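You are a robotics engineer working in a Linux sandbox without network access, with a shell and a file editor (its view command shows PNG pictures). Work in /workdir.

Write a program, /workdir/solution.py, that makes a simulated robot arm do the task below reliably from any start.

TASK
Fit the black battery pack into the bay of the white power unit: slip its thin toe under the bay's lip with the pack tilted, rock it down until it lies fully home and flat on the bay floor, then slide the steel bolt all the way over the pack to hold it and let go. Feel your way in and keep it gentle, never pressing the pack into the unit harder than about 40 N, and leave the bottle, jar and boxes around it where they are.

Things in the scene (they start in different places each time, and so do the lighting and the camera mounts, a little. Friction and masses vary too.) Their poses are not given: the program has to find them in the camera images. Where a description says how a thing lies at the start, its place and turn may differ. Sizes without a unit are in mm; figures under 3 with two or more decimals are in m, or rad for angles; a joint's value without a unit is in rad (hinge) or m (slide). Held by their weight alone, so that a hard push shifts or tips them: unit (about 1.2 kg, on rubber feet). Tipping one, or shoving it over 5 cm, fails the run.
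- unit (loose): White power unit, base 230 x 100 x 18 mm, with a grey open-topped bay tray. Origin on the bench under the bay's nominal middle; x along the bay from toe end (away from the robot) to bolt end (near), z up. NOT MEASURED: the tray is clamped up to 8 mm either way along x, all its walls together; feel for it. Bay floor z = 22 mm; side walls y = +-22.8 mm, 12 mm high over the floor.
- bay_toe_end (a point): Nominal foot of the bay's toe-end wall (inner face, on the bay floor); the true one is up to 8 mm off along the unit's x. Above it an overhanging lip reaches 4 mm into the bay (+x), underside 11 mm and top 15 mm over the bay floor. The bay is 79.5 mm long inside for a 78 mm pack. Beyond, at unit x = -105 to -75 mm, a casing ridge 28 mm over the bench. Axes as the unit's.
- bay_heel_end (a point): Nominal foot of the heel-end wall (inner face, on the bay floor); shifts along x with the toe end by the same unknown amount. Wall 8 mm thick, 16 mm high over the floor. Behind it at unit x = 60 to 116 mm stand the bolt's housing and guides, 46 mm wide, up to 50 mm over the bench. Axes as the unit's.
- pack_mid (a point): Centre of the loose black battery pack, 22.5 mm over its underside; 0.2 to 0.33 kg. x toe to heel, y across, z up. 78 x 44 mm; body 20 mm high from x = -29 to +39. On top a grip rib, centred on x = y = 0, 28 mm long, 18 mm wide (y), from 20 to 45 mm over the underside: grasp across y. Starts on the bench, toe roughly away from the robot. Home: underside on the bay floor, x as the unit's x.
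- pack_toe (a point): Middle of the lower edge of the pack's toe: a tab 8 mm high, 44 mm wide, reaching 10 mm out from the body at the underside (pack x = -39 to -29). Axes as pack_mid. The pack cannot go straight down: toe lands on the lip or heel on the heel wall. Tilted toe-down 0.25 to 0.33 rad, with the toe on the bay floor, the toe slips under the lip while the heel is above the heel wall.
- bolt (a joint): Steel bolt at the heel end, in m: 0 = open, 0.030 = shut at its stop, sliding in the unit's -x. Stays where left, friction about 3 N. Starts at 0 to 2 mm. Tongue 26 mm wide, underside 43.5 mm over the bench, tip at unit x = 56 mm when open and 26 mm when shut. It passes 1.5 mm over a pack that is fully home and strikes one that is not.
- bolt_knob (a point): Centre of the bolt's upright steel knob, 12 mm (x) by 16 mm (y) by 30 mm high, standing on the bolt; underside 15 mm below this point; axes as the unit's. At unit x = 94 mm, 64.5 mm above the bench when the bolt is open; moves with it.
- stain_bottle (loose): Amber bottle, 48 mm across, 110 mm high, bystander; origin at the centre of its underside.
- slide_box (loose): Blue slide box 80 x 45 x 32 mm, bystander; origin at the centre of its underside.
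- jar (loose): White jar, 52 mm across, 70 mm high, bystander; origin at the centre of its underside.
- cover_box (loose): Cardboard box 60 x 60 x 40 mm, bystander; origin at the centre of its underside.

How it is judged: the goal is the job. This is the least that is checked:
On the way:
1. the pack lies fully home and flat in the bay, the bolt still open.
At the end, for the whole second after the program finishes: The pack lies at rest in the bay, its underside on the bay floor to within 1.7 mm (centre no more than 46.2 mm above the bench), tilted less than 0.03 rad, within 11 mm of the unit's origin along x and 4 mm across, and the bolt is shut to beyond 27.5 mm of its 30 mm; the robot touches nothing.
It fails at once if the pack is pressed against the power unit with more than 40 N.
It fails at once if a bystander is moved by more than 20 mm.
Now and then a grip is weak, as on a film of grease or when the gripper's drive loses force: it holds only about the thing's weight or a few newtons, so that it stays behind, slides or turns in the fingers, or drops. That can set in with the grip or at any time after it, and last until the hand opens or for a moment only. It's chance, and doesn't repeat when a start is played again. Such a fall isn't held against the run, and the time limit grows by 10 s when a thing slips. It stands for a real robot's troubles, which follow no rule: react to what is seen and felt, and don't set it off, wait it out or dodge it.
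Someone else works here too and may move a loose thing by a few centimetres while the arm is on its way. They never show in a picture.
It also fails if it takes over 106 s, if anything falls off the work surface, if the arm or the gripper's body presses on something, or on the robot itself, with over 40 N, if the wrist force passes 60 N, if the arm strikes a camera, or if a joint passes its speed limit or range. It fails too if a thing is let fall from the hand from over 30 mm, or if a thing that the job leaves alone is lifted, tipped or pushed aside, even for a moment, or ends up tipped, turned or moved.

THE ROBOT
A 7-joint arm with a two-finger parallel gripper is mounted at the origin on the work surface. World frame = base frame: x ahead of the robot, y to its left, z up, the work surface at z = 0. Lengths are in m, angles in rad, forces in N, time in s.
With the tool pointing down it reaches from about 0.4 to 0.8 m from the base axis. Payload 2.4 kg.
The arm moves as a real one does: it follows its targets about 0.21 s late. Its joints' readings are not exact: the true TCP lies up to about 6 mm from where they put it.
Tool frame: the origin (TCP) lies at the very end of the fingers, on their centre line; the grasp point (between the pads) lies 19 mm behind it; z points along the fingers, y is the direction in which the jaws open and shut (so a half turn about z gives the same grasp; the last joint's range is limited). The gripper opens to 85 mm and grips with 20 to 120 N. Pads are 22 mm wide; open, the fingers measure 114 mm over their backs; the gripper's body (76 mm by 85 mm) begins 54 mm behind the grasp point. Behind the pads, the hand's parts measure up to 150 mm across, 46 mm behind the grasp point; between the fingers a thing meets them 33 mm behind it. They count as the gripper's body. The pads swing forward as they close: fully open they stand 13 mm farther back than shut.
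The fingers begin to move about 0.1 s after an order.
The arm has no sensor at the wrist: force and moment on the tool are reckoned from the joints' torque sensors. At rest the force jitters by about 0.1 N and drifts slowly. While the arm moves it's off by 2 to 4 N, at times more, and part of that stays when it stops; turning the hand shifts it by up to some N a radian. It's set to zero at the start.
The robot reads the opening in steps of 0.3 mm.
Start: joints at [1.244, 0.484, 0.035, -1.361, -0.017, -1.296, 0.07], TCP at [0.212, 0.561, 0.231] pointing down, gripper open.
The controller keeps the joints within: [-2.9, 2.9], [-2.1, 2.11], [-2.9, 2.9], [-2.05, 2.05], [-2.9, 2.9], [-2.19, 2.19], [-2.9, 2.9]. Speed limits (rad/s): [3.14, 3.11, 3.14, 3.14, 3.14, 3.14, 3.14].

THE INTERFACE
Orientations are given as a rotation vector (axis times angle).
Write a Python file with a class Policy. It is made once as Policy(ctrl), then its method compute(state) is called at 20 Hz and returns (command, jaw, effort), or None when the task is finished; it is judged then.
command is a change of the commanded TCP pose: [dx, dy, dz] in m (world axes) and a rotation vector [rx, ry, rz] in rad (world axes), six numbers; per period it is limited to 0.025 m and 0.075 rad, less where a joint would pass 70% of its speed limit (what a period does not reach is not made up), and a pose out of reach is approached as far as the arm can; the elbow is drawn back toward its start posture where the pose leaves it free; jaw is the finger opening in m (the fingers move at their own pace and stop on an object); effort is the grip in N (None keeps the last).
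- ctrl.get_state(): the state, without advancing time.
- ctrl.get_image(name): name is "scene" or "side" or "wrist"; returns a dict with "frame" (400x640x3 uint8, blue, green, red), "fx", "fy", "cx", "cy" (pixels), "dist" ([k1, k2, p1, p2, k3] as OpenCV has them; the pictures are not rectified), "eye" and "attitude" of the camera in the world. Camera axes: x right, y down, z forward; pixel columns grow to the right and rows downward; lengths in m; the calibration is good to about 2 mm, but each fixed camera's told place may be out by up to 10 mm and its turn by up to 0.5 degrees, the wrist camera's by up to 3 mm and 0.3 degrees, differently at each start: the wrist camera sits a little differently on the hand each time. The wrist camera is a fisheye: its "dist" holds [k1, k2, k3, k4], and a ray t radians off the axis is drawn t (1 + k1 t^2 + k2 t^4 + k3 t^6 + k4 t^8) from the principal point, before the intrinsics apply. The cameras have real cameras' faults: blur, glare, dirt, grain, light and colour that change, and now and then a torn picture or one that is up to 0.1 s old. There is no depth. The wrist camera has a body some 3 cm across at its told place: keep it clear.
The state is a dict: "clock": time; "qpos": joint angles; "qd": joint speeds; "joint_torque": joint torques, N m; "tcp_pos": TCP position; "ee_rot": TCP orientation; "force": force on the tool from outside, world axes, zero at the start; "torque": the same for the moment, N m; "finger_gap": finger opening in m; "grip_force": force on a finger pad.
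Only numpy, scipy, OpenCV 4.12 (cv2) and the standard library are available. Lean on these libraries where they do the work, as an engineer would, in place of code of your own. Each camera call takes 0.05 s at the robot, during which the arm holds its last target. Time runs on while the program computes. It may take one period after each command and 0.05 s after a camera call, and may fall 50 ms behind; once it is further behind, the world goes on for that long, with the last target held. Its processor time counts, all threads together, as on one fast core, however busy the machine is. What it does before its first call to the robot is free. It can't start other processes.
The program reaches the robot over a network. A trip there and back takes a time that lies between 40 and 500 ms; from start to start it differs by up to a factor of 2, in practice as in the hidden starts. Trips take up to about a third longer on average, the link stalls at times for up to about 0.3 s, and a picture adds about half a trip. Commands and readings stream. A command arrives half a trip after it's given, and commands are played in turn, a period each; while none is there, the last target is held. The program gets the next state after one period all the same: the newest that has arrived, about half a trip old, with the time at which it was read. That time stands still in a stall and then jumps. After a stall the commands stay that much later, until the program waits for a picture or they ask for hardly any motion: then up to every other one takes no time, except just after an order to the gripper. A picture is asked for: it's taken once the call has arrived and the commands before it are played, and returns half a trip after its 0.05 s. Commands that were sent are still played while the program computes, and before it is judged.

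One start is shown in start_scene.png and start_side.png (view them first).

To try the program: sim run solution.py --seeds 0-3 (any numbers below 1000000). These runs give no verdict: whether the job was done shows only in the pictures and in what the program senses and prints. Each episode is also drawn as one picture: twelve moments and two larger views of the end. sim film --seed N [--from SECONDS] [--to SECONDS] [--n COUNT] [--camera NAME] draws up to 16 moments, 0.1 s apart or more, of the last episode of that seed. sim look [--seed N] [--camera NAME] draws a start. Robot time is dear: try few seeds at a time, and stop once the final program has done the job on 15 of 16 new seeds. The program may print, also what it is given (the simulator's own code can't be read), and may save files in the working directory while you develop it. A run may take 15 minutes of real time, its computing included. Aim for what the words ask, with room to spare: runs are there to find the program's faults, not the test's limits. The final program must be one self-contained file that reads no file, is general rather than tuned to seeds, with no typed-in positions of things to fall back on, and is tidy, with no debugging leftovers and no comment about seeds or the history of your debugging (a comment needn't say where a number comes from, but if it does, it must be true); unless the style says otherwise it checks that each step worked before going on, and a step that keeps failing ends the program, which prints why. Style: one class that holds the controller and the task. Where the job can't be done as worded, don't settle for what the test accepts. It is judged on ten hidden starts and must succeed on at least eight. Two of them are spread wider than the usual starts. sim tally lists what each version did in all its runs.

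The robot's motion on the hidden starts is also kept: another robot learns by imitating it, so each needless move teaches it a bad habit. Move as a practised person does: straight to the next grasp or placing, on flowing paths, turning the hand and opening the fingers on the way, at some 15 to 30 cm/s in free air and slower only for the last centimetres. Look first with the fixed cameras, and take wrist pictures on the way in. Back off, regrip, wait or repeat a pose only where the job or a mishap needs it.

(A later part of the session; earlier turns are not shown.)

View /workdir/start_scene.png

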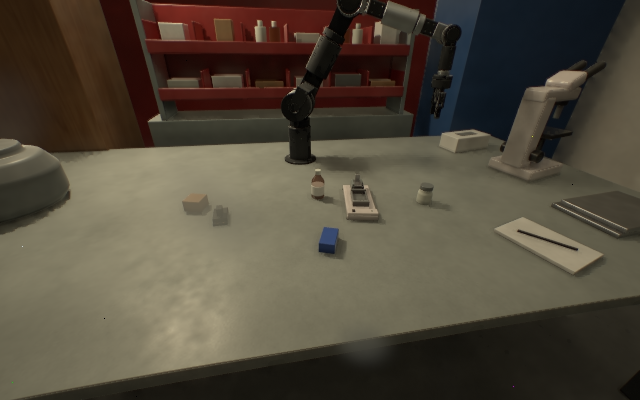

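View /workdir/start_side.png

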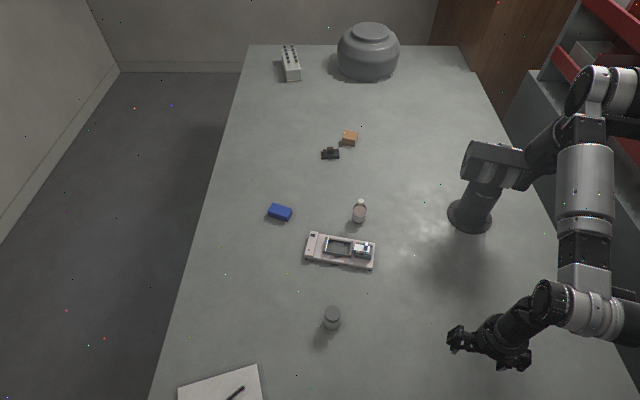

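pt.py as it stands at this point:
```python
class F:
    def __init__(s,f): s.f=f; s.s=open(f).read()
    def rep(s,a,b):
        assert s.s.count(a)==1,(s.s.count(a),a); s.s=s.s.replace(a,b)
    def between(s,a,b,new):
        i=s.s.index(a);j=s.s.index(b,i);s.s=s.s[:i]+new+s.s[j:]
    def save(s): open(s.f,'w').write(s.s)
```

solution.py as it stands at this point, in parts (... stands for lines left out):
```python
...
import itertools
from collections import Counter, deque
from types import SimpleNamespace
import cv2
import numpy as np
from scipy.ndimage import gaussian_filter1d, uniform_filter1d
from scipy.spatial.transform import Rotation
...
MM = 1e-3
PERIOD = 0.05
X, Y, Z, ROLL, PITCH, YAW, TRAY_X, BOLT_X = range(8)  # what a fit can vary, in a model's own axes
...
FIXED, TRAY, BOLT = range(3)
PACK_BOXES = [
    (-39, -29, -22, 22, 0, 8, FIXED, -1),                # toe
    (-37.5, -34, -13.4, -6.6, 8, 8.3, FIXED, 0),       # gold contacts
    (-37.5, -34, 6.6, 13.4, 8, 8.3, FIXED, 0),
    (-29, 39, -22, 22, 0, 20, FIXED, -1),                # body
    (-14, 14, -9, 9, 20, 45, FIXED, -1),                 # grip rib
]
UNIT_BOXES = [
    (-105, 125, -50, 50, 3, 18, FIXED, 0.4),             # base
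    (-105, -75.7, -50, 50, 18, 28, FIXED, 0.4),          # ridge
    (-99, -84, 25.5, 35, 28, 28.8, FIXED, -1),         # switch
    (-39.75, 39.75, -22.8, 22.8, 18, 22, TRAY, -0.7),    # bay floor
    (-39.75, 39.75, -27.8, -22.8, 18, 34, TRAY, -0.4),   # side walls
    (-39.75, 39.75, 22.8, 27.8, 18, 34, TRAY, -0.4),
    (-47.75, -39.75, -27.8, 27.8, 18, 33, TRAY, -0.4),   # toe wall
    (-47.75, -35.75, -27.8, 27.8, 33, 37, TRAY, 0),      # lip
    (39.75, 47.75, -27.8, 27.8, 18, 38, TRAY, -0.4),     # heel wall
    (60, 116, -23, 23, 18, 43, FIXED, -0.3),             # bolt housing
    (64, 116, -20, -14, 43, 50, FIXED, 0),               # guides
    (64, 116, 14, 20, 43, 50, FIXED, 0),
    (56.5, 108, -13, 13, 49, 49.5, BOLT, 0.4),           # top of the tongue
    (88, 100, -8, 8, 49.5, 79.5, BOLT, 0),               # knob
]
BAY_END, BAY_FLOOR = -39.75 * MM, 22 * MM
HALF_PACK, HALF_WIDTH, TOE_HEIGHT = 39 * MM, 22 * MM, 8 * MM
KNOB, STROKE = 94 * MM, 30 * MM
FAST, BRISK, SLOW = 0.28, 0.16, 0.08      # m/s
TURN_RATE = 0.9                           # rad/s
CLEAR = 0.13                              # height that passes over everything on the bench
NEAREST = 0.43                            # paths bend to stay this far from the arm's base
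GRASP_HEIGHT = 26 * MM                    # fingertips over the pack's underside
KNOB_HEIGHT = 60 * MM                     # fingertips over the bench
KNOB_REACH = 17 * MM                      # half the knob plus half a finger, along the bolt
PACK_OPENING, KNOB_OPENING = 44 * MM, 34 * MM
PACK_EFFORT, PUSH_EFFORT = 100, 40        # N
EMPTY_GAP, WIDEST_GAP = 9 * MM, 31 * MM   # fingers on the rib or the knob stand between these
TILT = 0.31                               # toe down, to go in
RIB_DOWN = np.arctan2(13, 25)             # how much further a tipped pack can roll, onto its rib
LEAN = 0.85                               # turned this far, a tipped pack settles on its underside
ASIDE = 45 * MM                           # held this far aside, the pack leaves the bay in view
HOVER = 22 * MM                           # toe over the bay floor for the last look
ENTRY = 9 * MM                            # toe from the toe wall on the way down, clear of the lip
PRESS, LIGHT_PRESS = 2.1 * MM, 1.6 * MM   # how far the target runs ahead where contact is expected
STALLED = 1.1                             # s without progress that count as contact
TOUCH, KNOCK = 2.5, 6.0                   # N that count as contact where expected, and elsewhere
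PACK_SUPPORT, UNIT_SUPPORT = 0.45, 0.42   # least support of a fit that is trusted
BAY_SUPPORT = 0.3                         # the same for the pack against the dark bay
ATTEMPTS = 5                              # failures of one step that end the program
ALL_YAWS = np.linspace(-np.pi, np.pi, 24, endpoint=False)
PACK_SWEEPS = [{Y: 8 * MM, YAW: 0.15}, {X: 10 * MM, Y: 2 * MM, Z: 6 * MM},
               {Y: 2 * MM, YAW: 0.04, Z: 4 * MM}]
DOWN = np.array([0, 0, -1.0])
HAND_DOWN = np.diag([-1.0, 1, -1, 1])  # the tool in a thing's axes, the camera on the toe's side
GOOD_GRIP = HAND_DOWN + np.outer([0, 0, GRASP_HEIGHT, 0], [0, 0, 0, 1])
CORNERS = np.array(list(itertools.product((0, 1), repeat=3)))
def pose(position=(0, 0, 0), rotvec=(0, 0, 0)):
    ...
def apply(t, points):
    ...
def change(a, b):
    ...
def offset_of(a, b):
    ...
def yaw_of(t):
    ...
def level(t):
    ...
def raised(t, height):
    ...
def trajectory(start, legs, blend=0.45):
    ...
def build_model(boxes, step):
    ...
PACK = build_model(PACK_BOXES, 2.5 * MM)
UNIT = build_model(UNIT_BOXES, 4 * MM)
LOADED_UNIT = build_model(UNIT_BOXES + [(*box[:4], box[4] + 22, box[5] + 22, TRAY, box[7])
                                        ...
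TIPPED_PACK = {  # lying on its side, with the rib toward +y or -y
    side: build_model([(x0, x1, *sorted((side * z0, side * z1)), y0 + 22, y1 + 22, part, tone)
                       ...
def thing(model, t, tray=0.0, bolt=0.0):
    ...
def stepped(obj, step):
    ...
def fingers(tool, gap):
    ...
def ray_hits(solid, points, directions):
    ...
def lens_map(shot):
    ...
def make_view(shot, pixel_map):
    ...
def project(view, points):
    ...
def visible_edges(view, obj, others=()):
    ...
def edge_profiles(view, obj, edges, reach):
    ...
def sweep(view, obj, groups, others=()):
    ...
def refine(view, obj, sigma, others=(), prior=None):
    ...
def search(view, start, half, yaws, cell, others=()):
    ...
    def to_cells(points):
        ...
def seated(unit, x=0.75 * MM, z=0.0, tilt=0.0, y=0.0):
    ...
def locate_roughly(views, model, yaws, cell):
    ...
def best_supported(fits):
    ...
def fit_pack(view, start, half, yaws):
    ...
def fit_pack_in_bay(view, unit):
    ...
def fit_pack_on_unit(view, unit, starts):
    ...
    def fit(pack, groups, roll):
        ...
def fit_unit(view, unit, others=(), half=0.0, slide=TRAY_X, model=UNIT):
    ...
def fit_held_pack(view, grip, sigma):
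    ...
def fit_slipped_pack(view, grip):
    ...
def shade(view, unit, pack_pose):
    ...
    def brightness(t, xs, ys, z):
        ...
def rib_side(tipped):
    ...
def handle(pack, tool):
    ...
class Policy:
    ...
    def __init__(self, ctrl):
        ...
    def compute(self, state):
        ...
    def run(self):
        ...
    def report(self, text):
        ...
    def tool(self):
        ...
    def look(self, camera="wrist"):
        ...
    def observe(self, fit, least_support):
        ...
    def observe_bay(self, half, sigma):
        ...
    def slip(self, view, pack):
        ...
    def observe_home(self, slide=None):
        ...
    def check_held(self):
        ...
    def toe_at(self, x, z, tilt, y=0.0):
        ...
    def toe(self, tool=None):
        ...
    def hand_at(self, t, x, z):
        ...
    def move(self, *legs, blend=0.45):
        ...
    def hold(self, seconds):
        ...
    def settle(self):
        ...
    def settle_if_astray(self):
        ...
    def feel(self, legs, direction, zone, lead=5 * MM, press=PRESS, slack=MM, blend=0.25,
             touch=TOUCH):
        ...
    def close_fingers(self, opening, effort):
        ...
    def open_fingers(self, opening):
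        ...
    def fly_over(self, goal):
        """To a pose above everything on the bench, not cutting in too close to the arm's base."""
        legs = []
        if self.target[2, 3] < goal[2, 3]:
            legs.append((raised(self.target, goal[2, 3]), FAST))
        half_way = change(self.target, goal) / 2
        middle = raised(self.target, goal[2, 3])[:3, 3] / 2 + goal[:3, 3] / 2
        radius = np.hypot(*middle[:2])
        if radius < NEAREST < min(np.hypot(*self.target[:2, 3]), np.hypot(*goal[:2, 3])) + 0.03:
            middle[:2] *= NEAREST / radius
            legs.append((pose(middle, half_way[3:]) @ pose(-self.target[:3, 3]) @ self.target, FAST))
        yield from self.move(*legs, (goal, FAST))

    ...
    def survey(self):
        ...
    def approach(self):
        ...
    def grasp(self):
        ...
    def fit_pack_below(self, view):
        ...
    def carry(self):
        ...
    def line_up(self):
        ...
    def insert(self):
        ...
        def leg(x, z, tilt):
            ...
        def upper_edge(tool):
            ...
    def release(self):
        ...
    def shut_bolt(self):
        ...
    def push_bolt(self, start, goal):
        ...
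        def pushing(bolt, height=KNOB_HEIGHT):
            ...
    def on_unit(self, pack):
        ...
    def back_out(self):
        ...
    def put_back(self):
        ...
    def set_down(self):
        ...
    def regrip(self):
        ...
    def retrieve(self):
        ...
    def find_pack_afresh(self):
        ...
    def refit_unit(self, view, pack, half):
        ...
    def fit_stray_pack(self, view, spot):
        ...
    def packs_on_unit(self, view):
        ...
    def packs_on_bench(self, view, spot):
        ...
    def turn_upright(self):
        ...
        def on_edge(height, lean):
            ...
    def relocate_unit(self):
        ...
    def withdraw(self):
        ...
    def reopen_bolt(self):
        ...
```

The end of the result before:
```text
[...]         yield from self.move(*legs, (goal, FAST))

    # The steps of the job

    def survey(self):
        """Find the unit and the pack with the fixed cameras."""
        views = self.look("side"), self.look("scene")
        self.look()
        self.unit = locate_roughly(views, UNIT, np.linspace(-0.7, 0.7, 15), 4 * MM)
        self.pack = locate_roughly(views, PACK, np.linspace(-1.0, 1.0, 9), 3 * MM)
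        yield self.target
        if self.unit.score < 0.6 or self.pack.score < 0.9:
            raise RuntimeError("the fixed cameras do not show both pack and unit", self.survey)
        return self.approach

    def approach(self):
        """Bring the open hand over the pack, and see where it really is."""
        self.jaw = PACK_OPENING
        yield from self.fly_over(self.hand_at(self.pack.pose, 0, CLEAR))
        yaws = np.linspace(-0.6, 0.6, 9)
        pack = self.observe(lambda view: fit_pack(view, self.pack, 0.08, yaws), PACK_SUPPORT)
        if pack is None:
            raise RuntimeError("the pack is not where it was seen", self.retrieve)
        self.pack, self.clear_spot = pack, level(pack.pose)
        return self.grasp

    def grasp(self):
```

```bash
cd /workdir && python3 - <<'E'
from pt import F
b=F('part_b.py')
b.rep('''            legs.append((pose(middle, half_way[3:]) @ pose(-self.target[:3, 3]) @ self.target, FAST))
''','''            via = pose(middle, half_way[3:]) @ pose(-self.target[:3, 3]) @ self.target
            legs.append((via, FAST))
''')
b.save()
E
cat part_a.py part_b.py > solution.py; cat > ends.py <<'E'
import cv2,re,numpy as np,sys
t=open(sys.argv[1]).read();fs=re.findall(r'seed (\d+) drawn, picture: (\S+)',t);T=[]
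for s,f in fs:
    im=cv2.imread(f);w=cv2.resize(im[715:1075,110:430],(400,450));sd=im[675:,640:1100]
    T.append(cv2.putText(np.hstack([w,sd]),s,(8,40),0,1.2,(0,255,255),2))
while len(T)%2:T.append(T[0]*0)
cv2.imwrite('m.png',np.vstack([np.hstack(T[i:i+2]) for i in range(0,len(T),2)]))
E
sim run solution.py --seeds 100-107 > fin1.txt; grep -v -E "picture|printed" fin1.txt | sed 's/(forces smoothed.*limit)//'; python3 ends.py fin1.txt
```

View /workdir/m.png

```text
seed 100: ran (28.08 s, 0.97 s of it while the program computed)
  peaks : {'wrist_N': 11.83, 'joint_speed': 0.33}
     26.7 s  the pack is home and the bolt is shut
seed 101: ran (25.82 s, 0.92 s of it while the program computed)
  peaks : {'wrist_N': 10.7, 'joint_speed': 0.21}
     24.4 s  the pack is home and the bolt is shut
seed 102: ran (26.83 s, 0.89 s of it while the program computed)
  peaks : {'wrist_N': 9.22, 'joint_speed': 0.2}; upsets: ['pack was moved 26 mm at 3.9 s']
     25.4 s  the pack is home and the bolt is shut
seed 103: ran (27.09 s, 1.0 s of it while the program computed)
  peaks : {'wrist_N': 13.66, 'joint_speed': 0.17}; upsets: ['pack was moved 18 mm at 3.1 s']
     25.6 s  the pack is home and the bolt is shut
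seed 104: ran (27.51 s, 1.05 s of it while the program computed)
  peaks : {'wrist_N': 10.95, 'joint_speed': 0.2}
     26.0 s  the pack is home and the bolt is shut
seed 105: ran (28.29 s, 1.1 s of it while the program computed)
  peaks : {'wrist_N': 11.47, 'joint_speed': 0.2}; upsets: ['pack was moved 29 mm at 4.4 s']
     26.8 s  the pack is home and the bolt is shut
seed 106: ran (27.15 s, 0.93 s of it while the program computed)
  peaks : {'wrist_N': 13.7, 'joint_speed': 0.19}
     25.7 s  the pack is home and the bolt is shut
seed 107: ran (29.54 s, 0.96 s of it while the program computed)
  peaks : {'wrist_N': 9.52, 'joint_speed': 0.21}
     28.1 s  the pack is home and the bolt is shut
8 run
```

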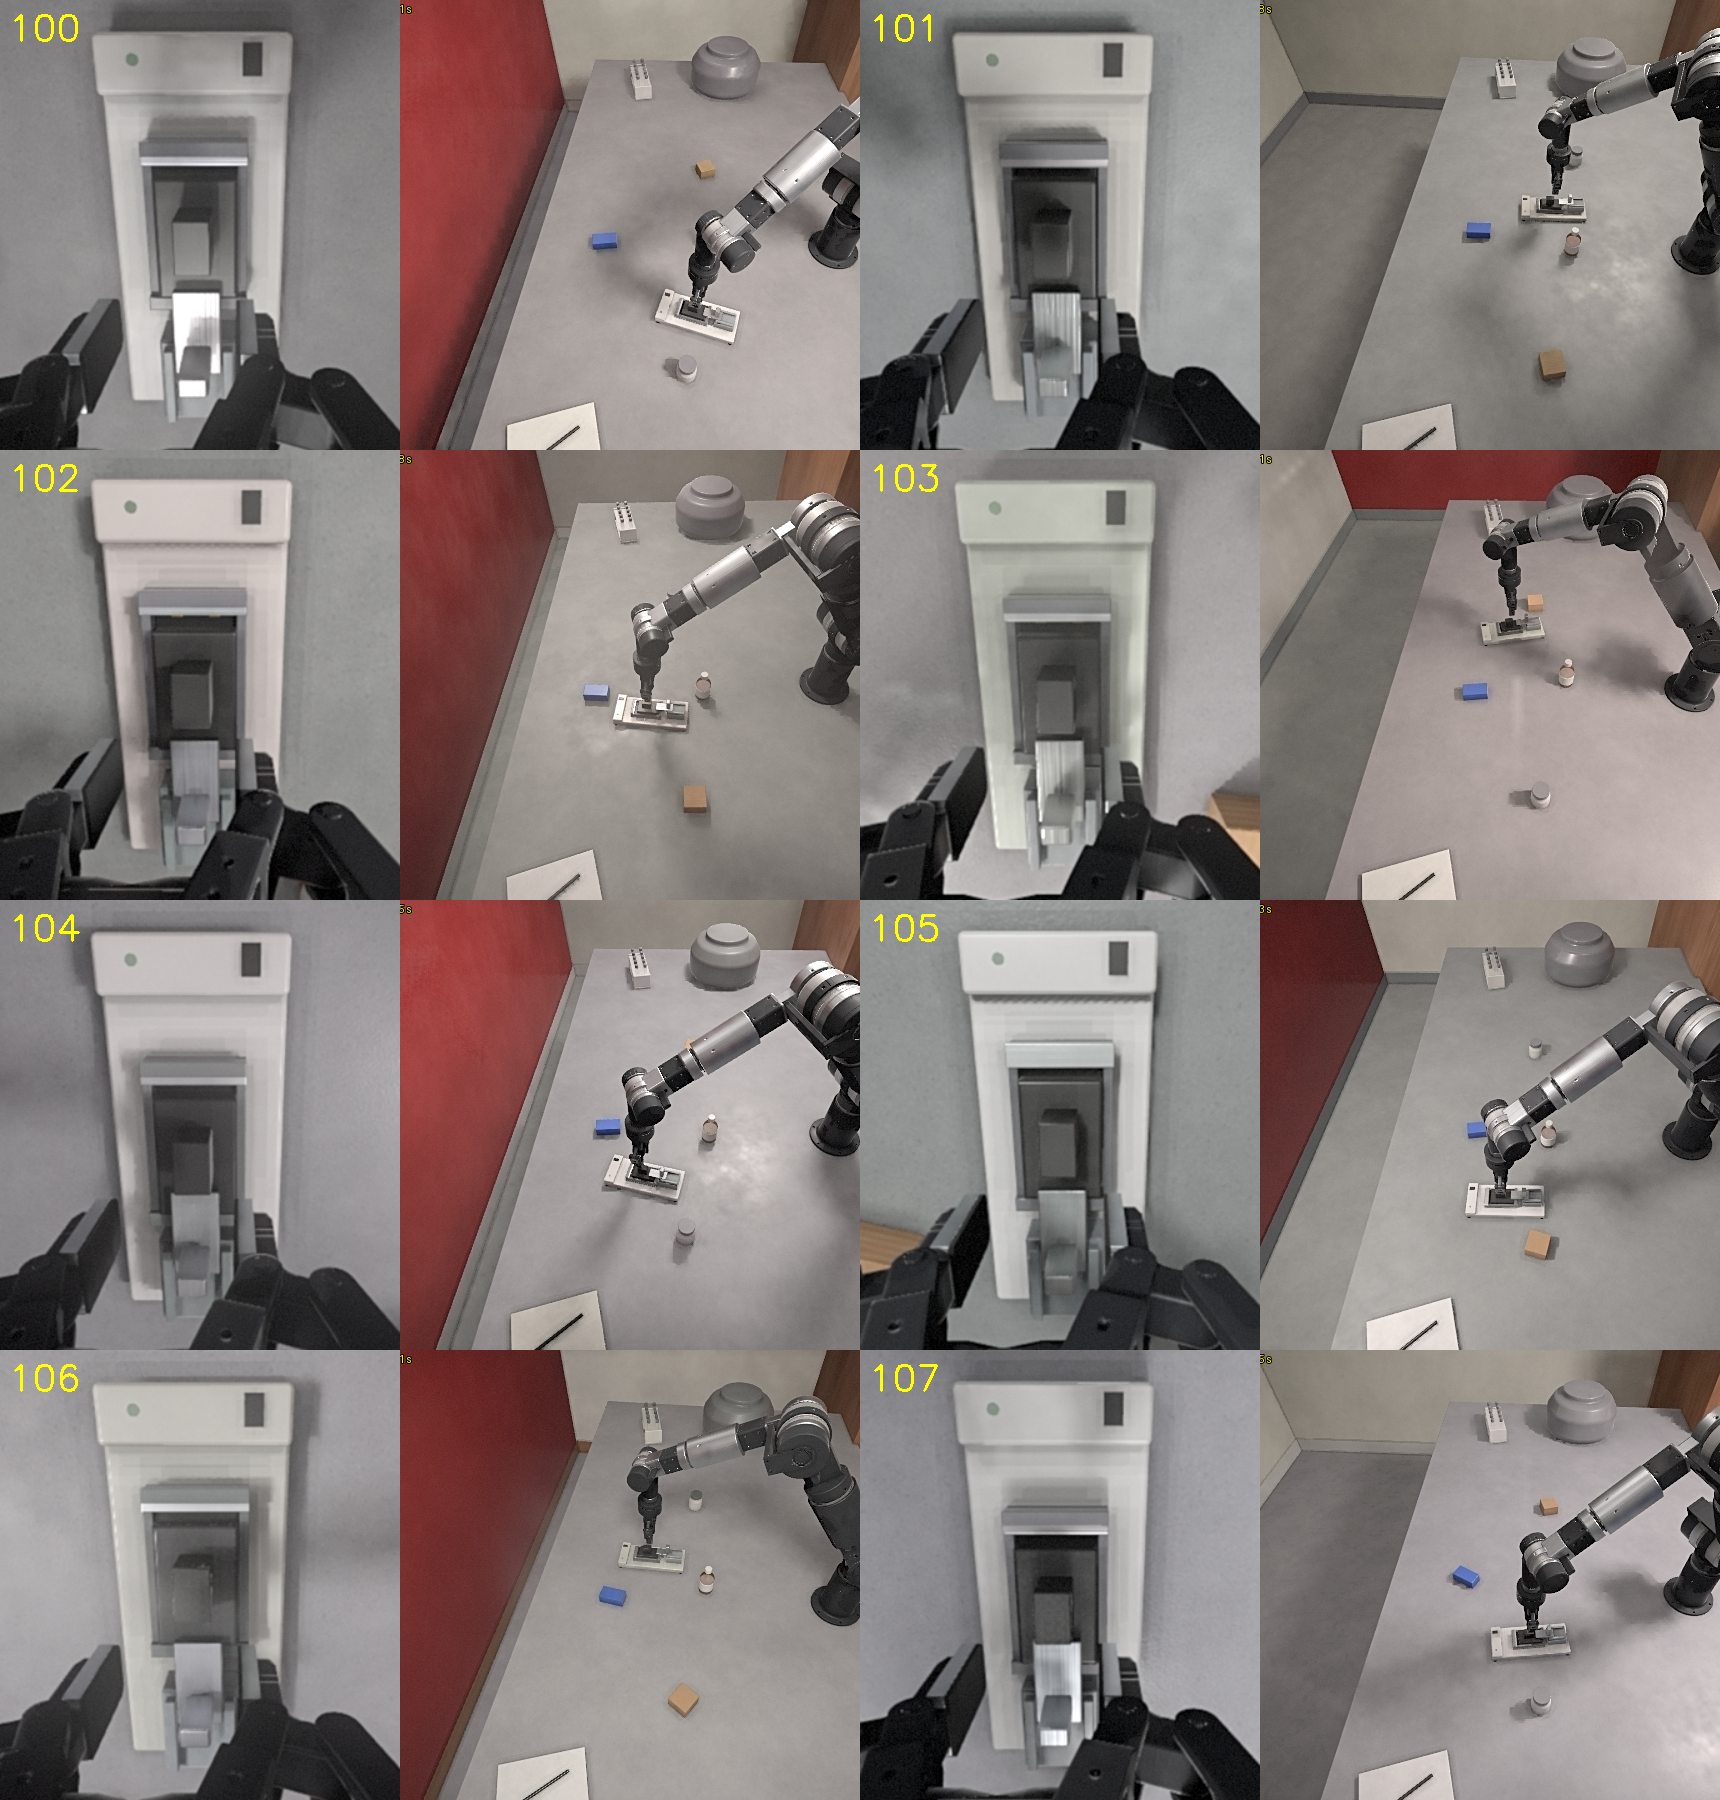

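```bash
cd /workdir && sim run solution.py --seeds 108-115 > fin2.txt; grep -v -E "picture|printed" fin2.txt | sed 's/(forces smoothed.*limit)//'; python3 ends.py fin2.txt; sim tally | tail -6
```

View /workdir/m.png

```text
seed 108: ran (28.13 s, 1.22 s of it while the program computed)
  peaks : {'wrist_N': 13.6, 'joint_speed': 0.23}; upsets: ['pack was moved 27 mm at 4.5 s']
     26.7 s  the pack is home and the bolt is shut
seed 109: ran (41.46 s, 1.97 s of it while the program computed)
  peaks : {'wrist_N': 20.18, 'joint_speed': 0.17}
      7.3 s  setback: the grip has gone slack
      9.3 s  setback: the pack has left the fingers
     22.4 s  setback: the toe came down on the bay's rim
     40.0 s  the pack is home and the bolt is shut
seed 110: ran (26.49 s, 1.26 s of it while the program computed)
  peaks : {'wrist_N': 13.82, 'joint_speed': 0.17}
     25.0 s  the pack is home and the bolt is shut
seed 111: ran (27.67 s, 1.14 s of it while the program computed)
  peaks : {'wrist_N': 13.73, 'joint_speed': 0.28}
     26.2 s  the pack is home and the bolt is shut
seed 112: ran (28.22 s, 1.08 s of it while the program computed)
  peaks : {'wrist_N': 11.09, 'joint_speed': 0.21}
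     26.7 s  the pack is home and the bolt is shut
seed 113: ran (27.67 s, 1.23 s of it while the program computed)
  peaks : {'wrist_N': 21.8, 'joint_speed': 0.2}
     26.2 s  the pack is home and the bolt is shut
seed 114: ran (27.37 s, 1.11 s of it while the program computed)
  peaks : {'wrist_N': 8.11, 'joint_speed': 0.24}
     25.9 s  the pack is home and the bolt is shut
seed 115: ran (27.07 s, 1.06 s of it while the program computed)
  peaks : {'wrist_N': 11.8, 'joint_speed': 0.21}
     25.6 s  the pack is home and the bolt is shut
8 run
version 7, dev.py: 8 runs, on seeds 6-13; peak wrist force 16 N, highest fall 8 mm, largest shift of a thing to be left alone 0 mm
version 8, dev.py: 8 runs, on seeds 8,10,12,16,18,24,43,45; peak wrist force 14 N, highest fall 0 mm, largest shift of a thing to be left alone 0 mm
version 9, dev.py: 4 runs, on seeds 20-23; peak wrist force 33 N, highest fall 94 mm, largest shift of a thing to be left alone 11 mm
version 10, dev.py: 4 runs, on seeds 25-28; peak wrist force 23 N, highest fall 75 mm, largest shift of a thing to be left alone 0 mm
version 11, dev.py: 4 runs, on seeds 29-32; peak wrist force 25 N, highest fall 74 mm, largest shift of a thing to be left alone 0 mm
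version 12, solution.py as it stands: 16 runs, on seeds 100-115; peak wrist force 22 N, highest fall 0 mm, largest shift of a thing to be left alone 0 mm
```

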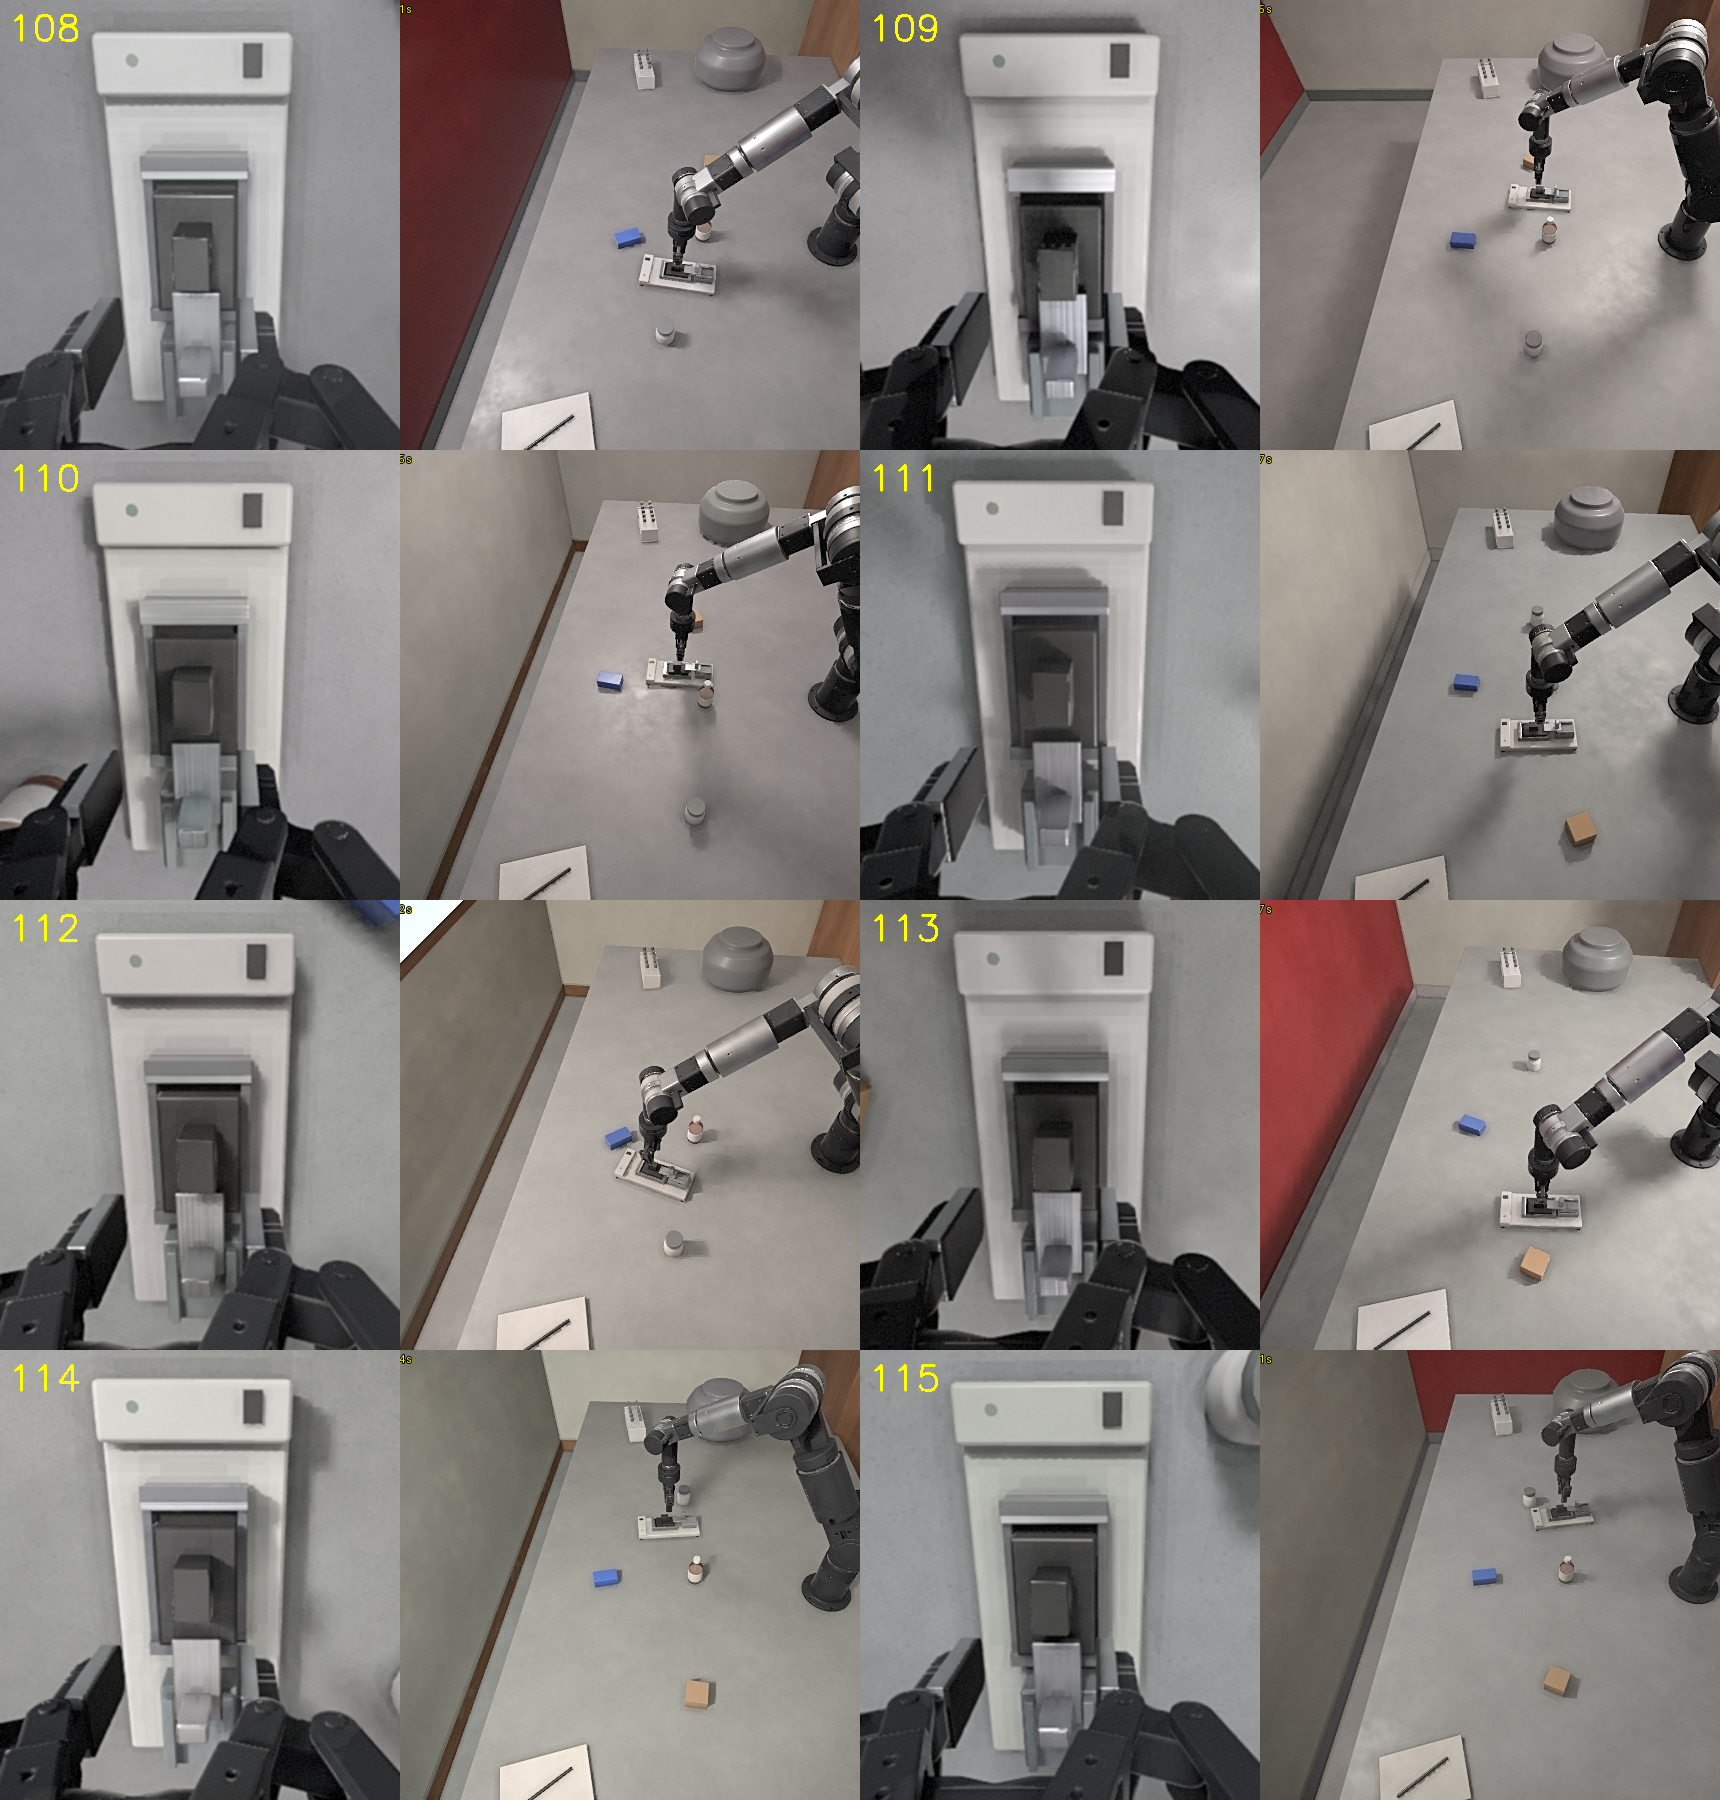

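```bash
cd /workdir && grep -n -i -E "seed|debug|note\(|open\(|pickle|todo" solution.py; grep -c "^class " solution.py; awk 'length>100' solution.py | wc -l; python3 - <<'E'
import re,ast
s=open('solution.py').read();t=ast.parse(s)
names={n.name for n in ast.walk(t) if isinstance(n,ast.FunctionDef)}|{n.id for a in t.body if isinstance(a,ast.Assign) for n in ast.walk(a) if isinstance(n,ast.Name) and isinstance(n.ctx,ast.Store)}
print('unused:',[n for n in names if len(re.findall(r'\b'+n+r'\b',s))<2])
E
sim tally | tail -1
```

```text
1
0
unused: ['__init__', 'compute']
version 12, solution.py as it stands: 16 runs, on seeds 100-115; peak wrist force 22 N, highest fall 0 mm, largest shift of a thing to be left alone 0 mm
```

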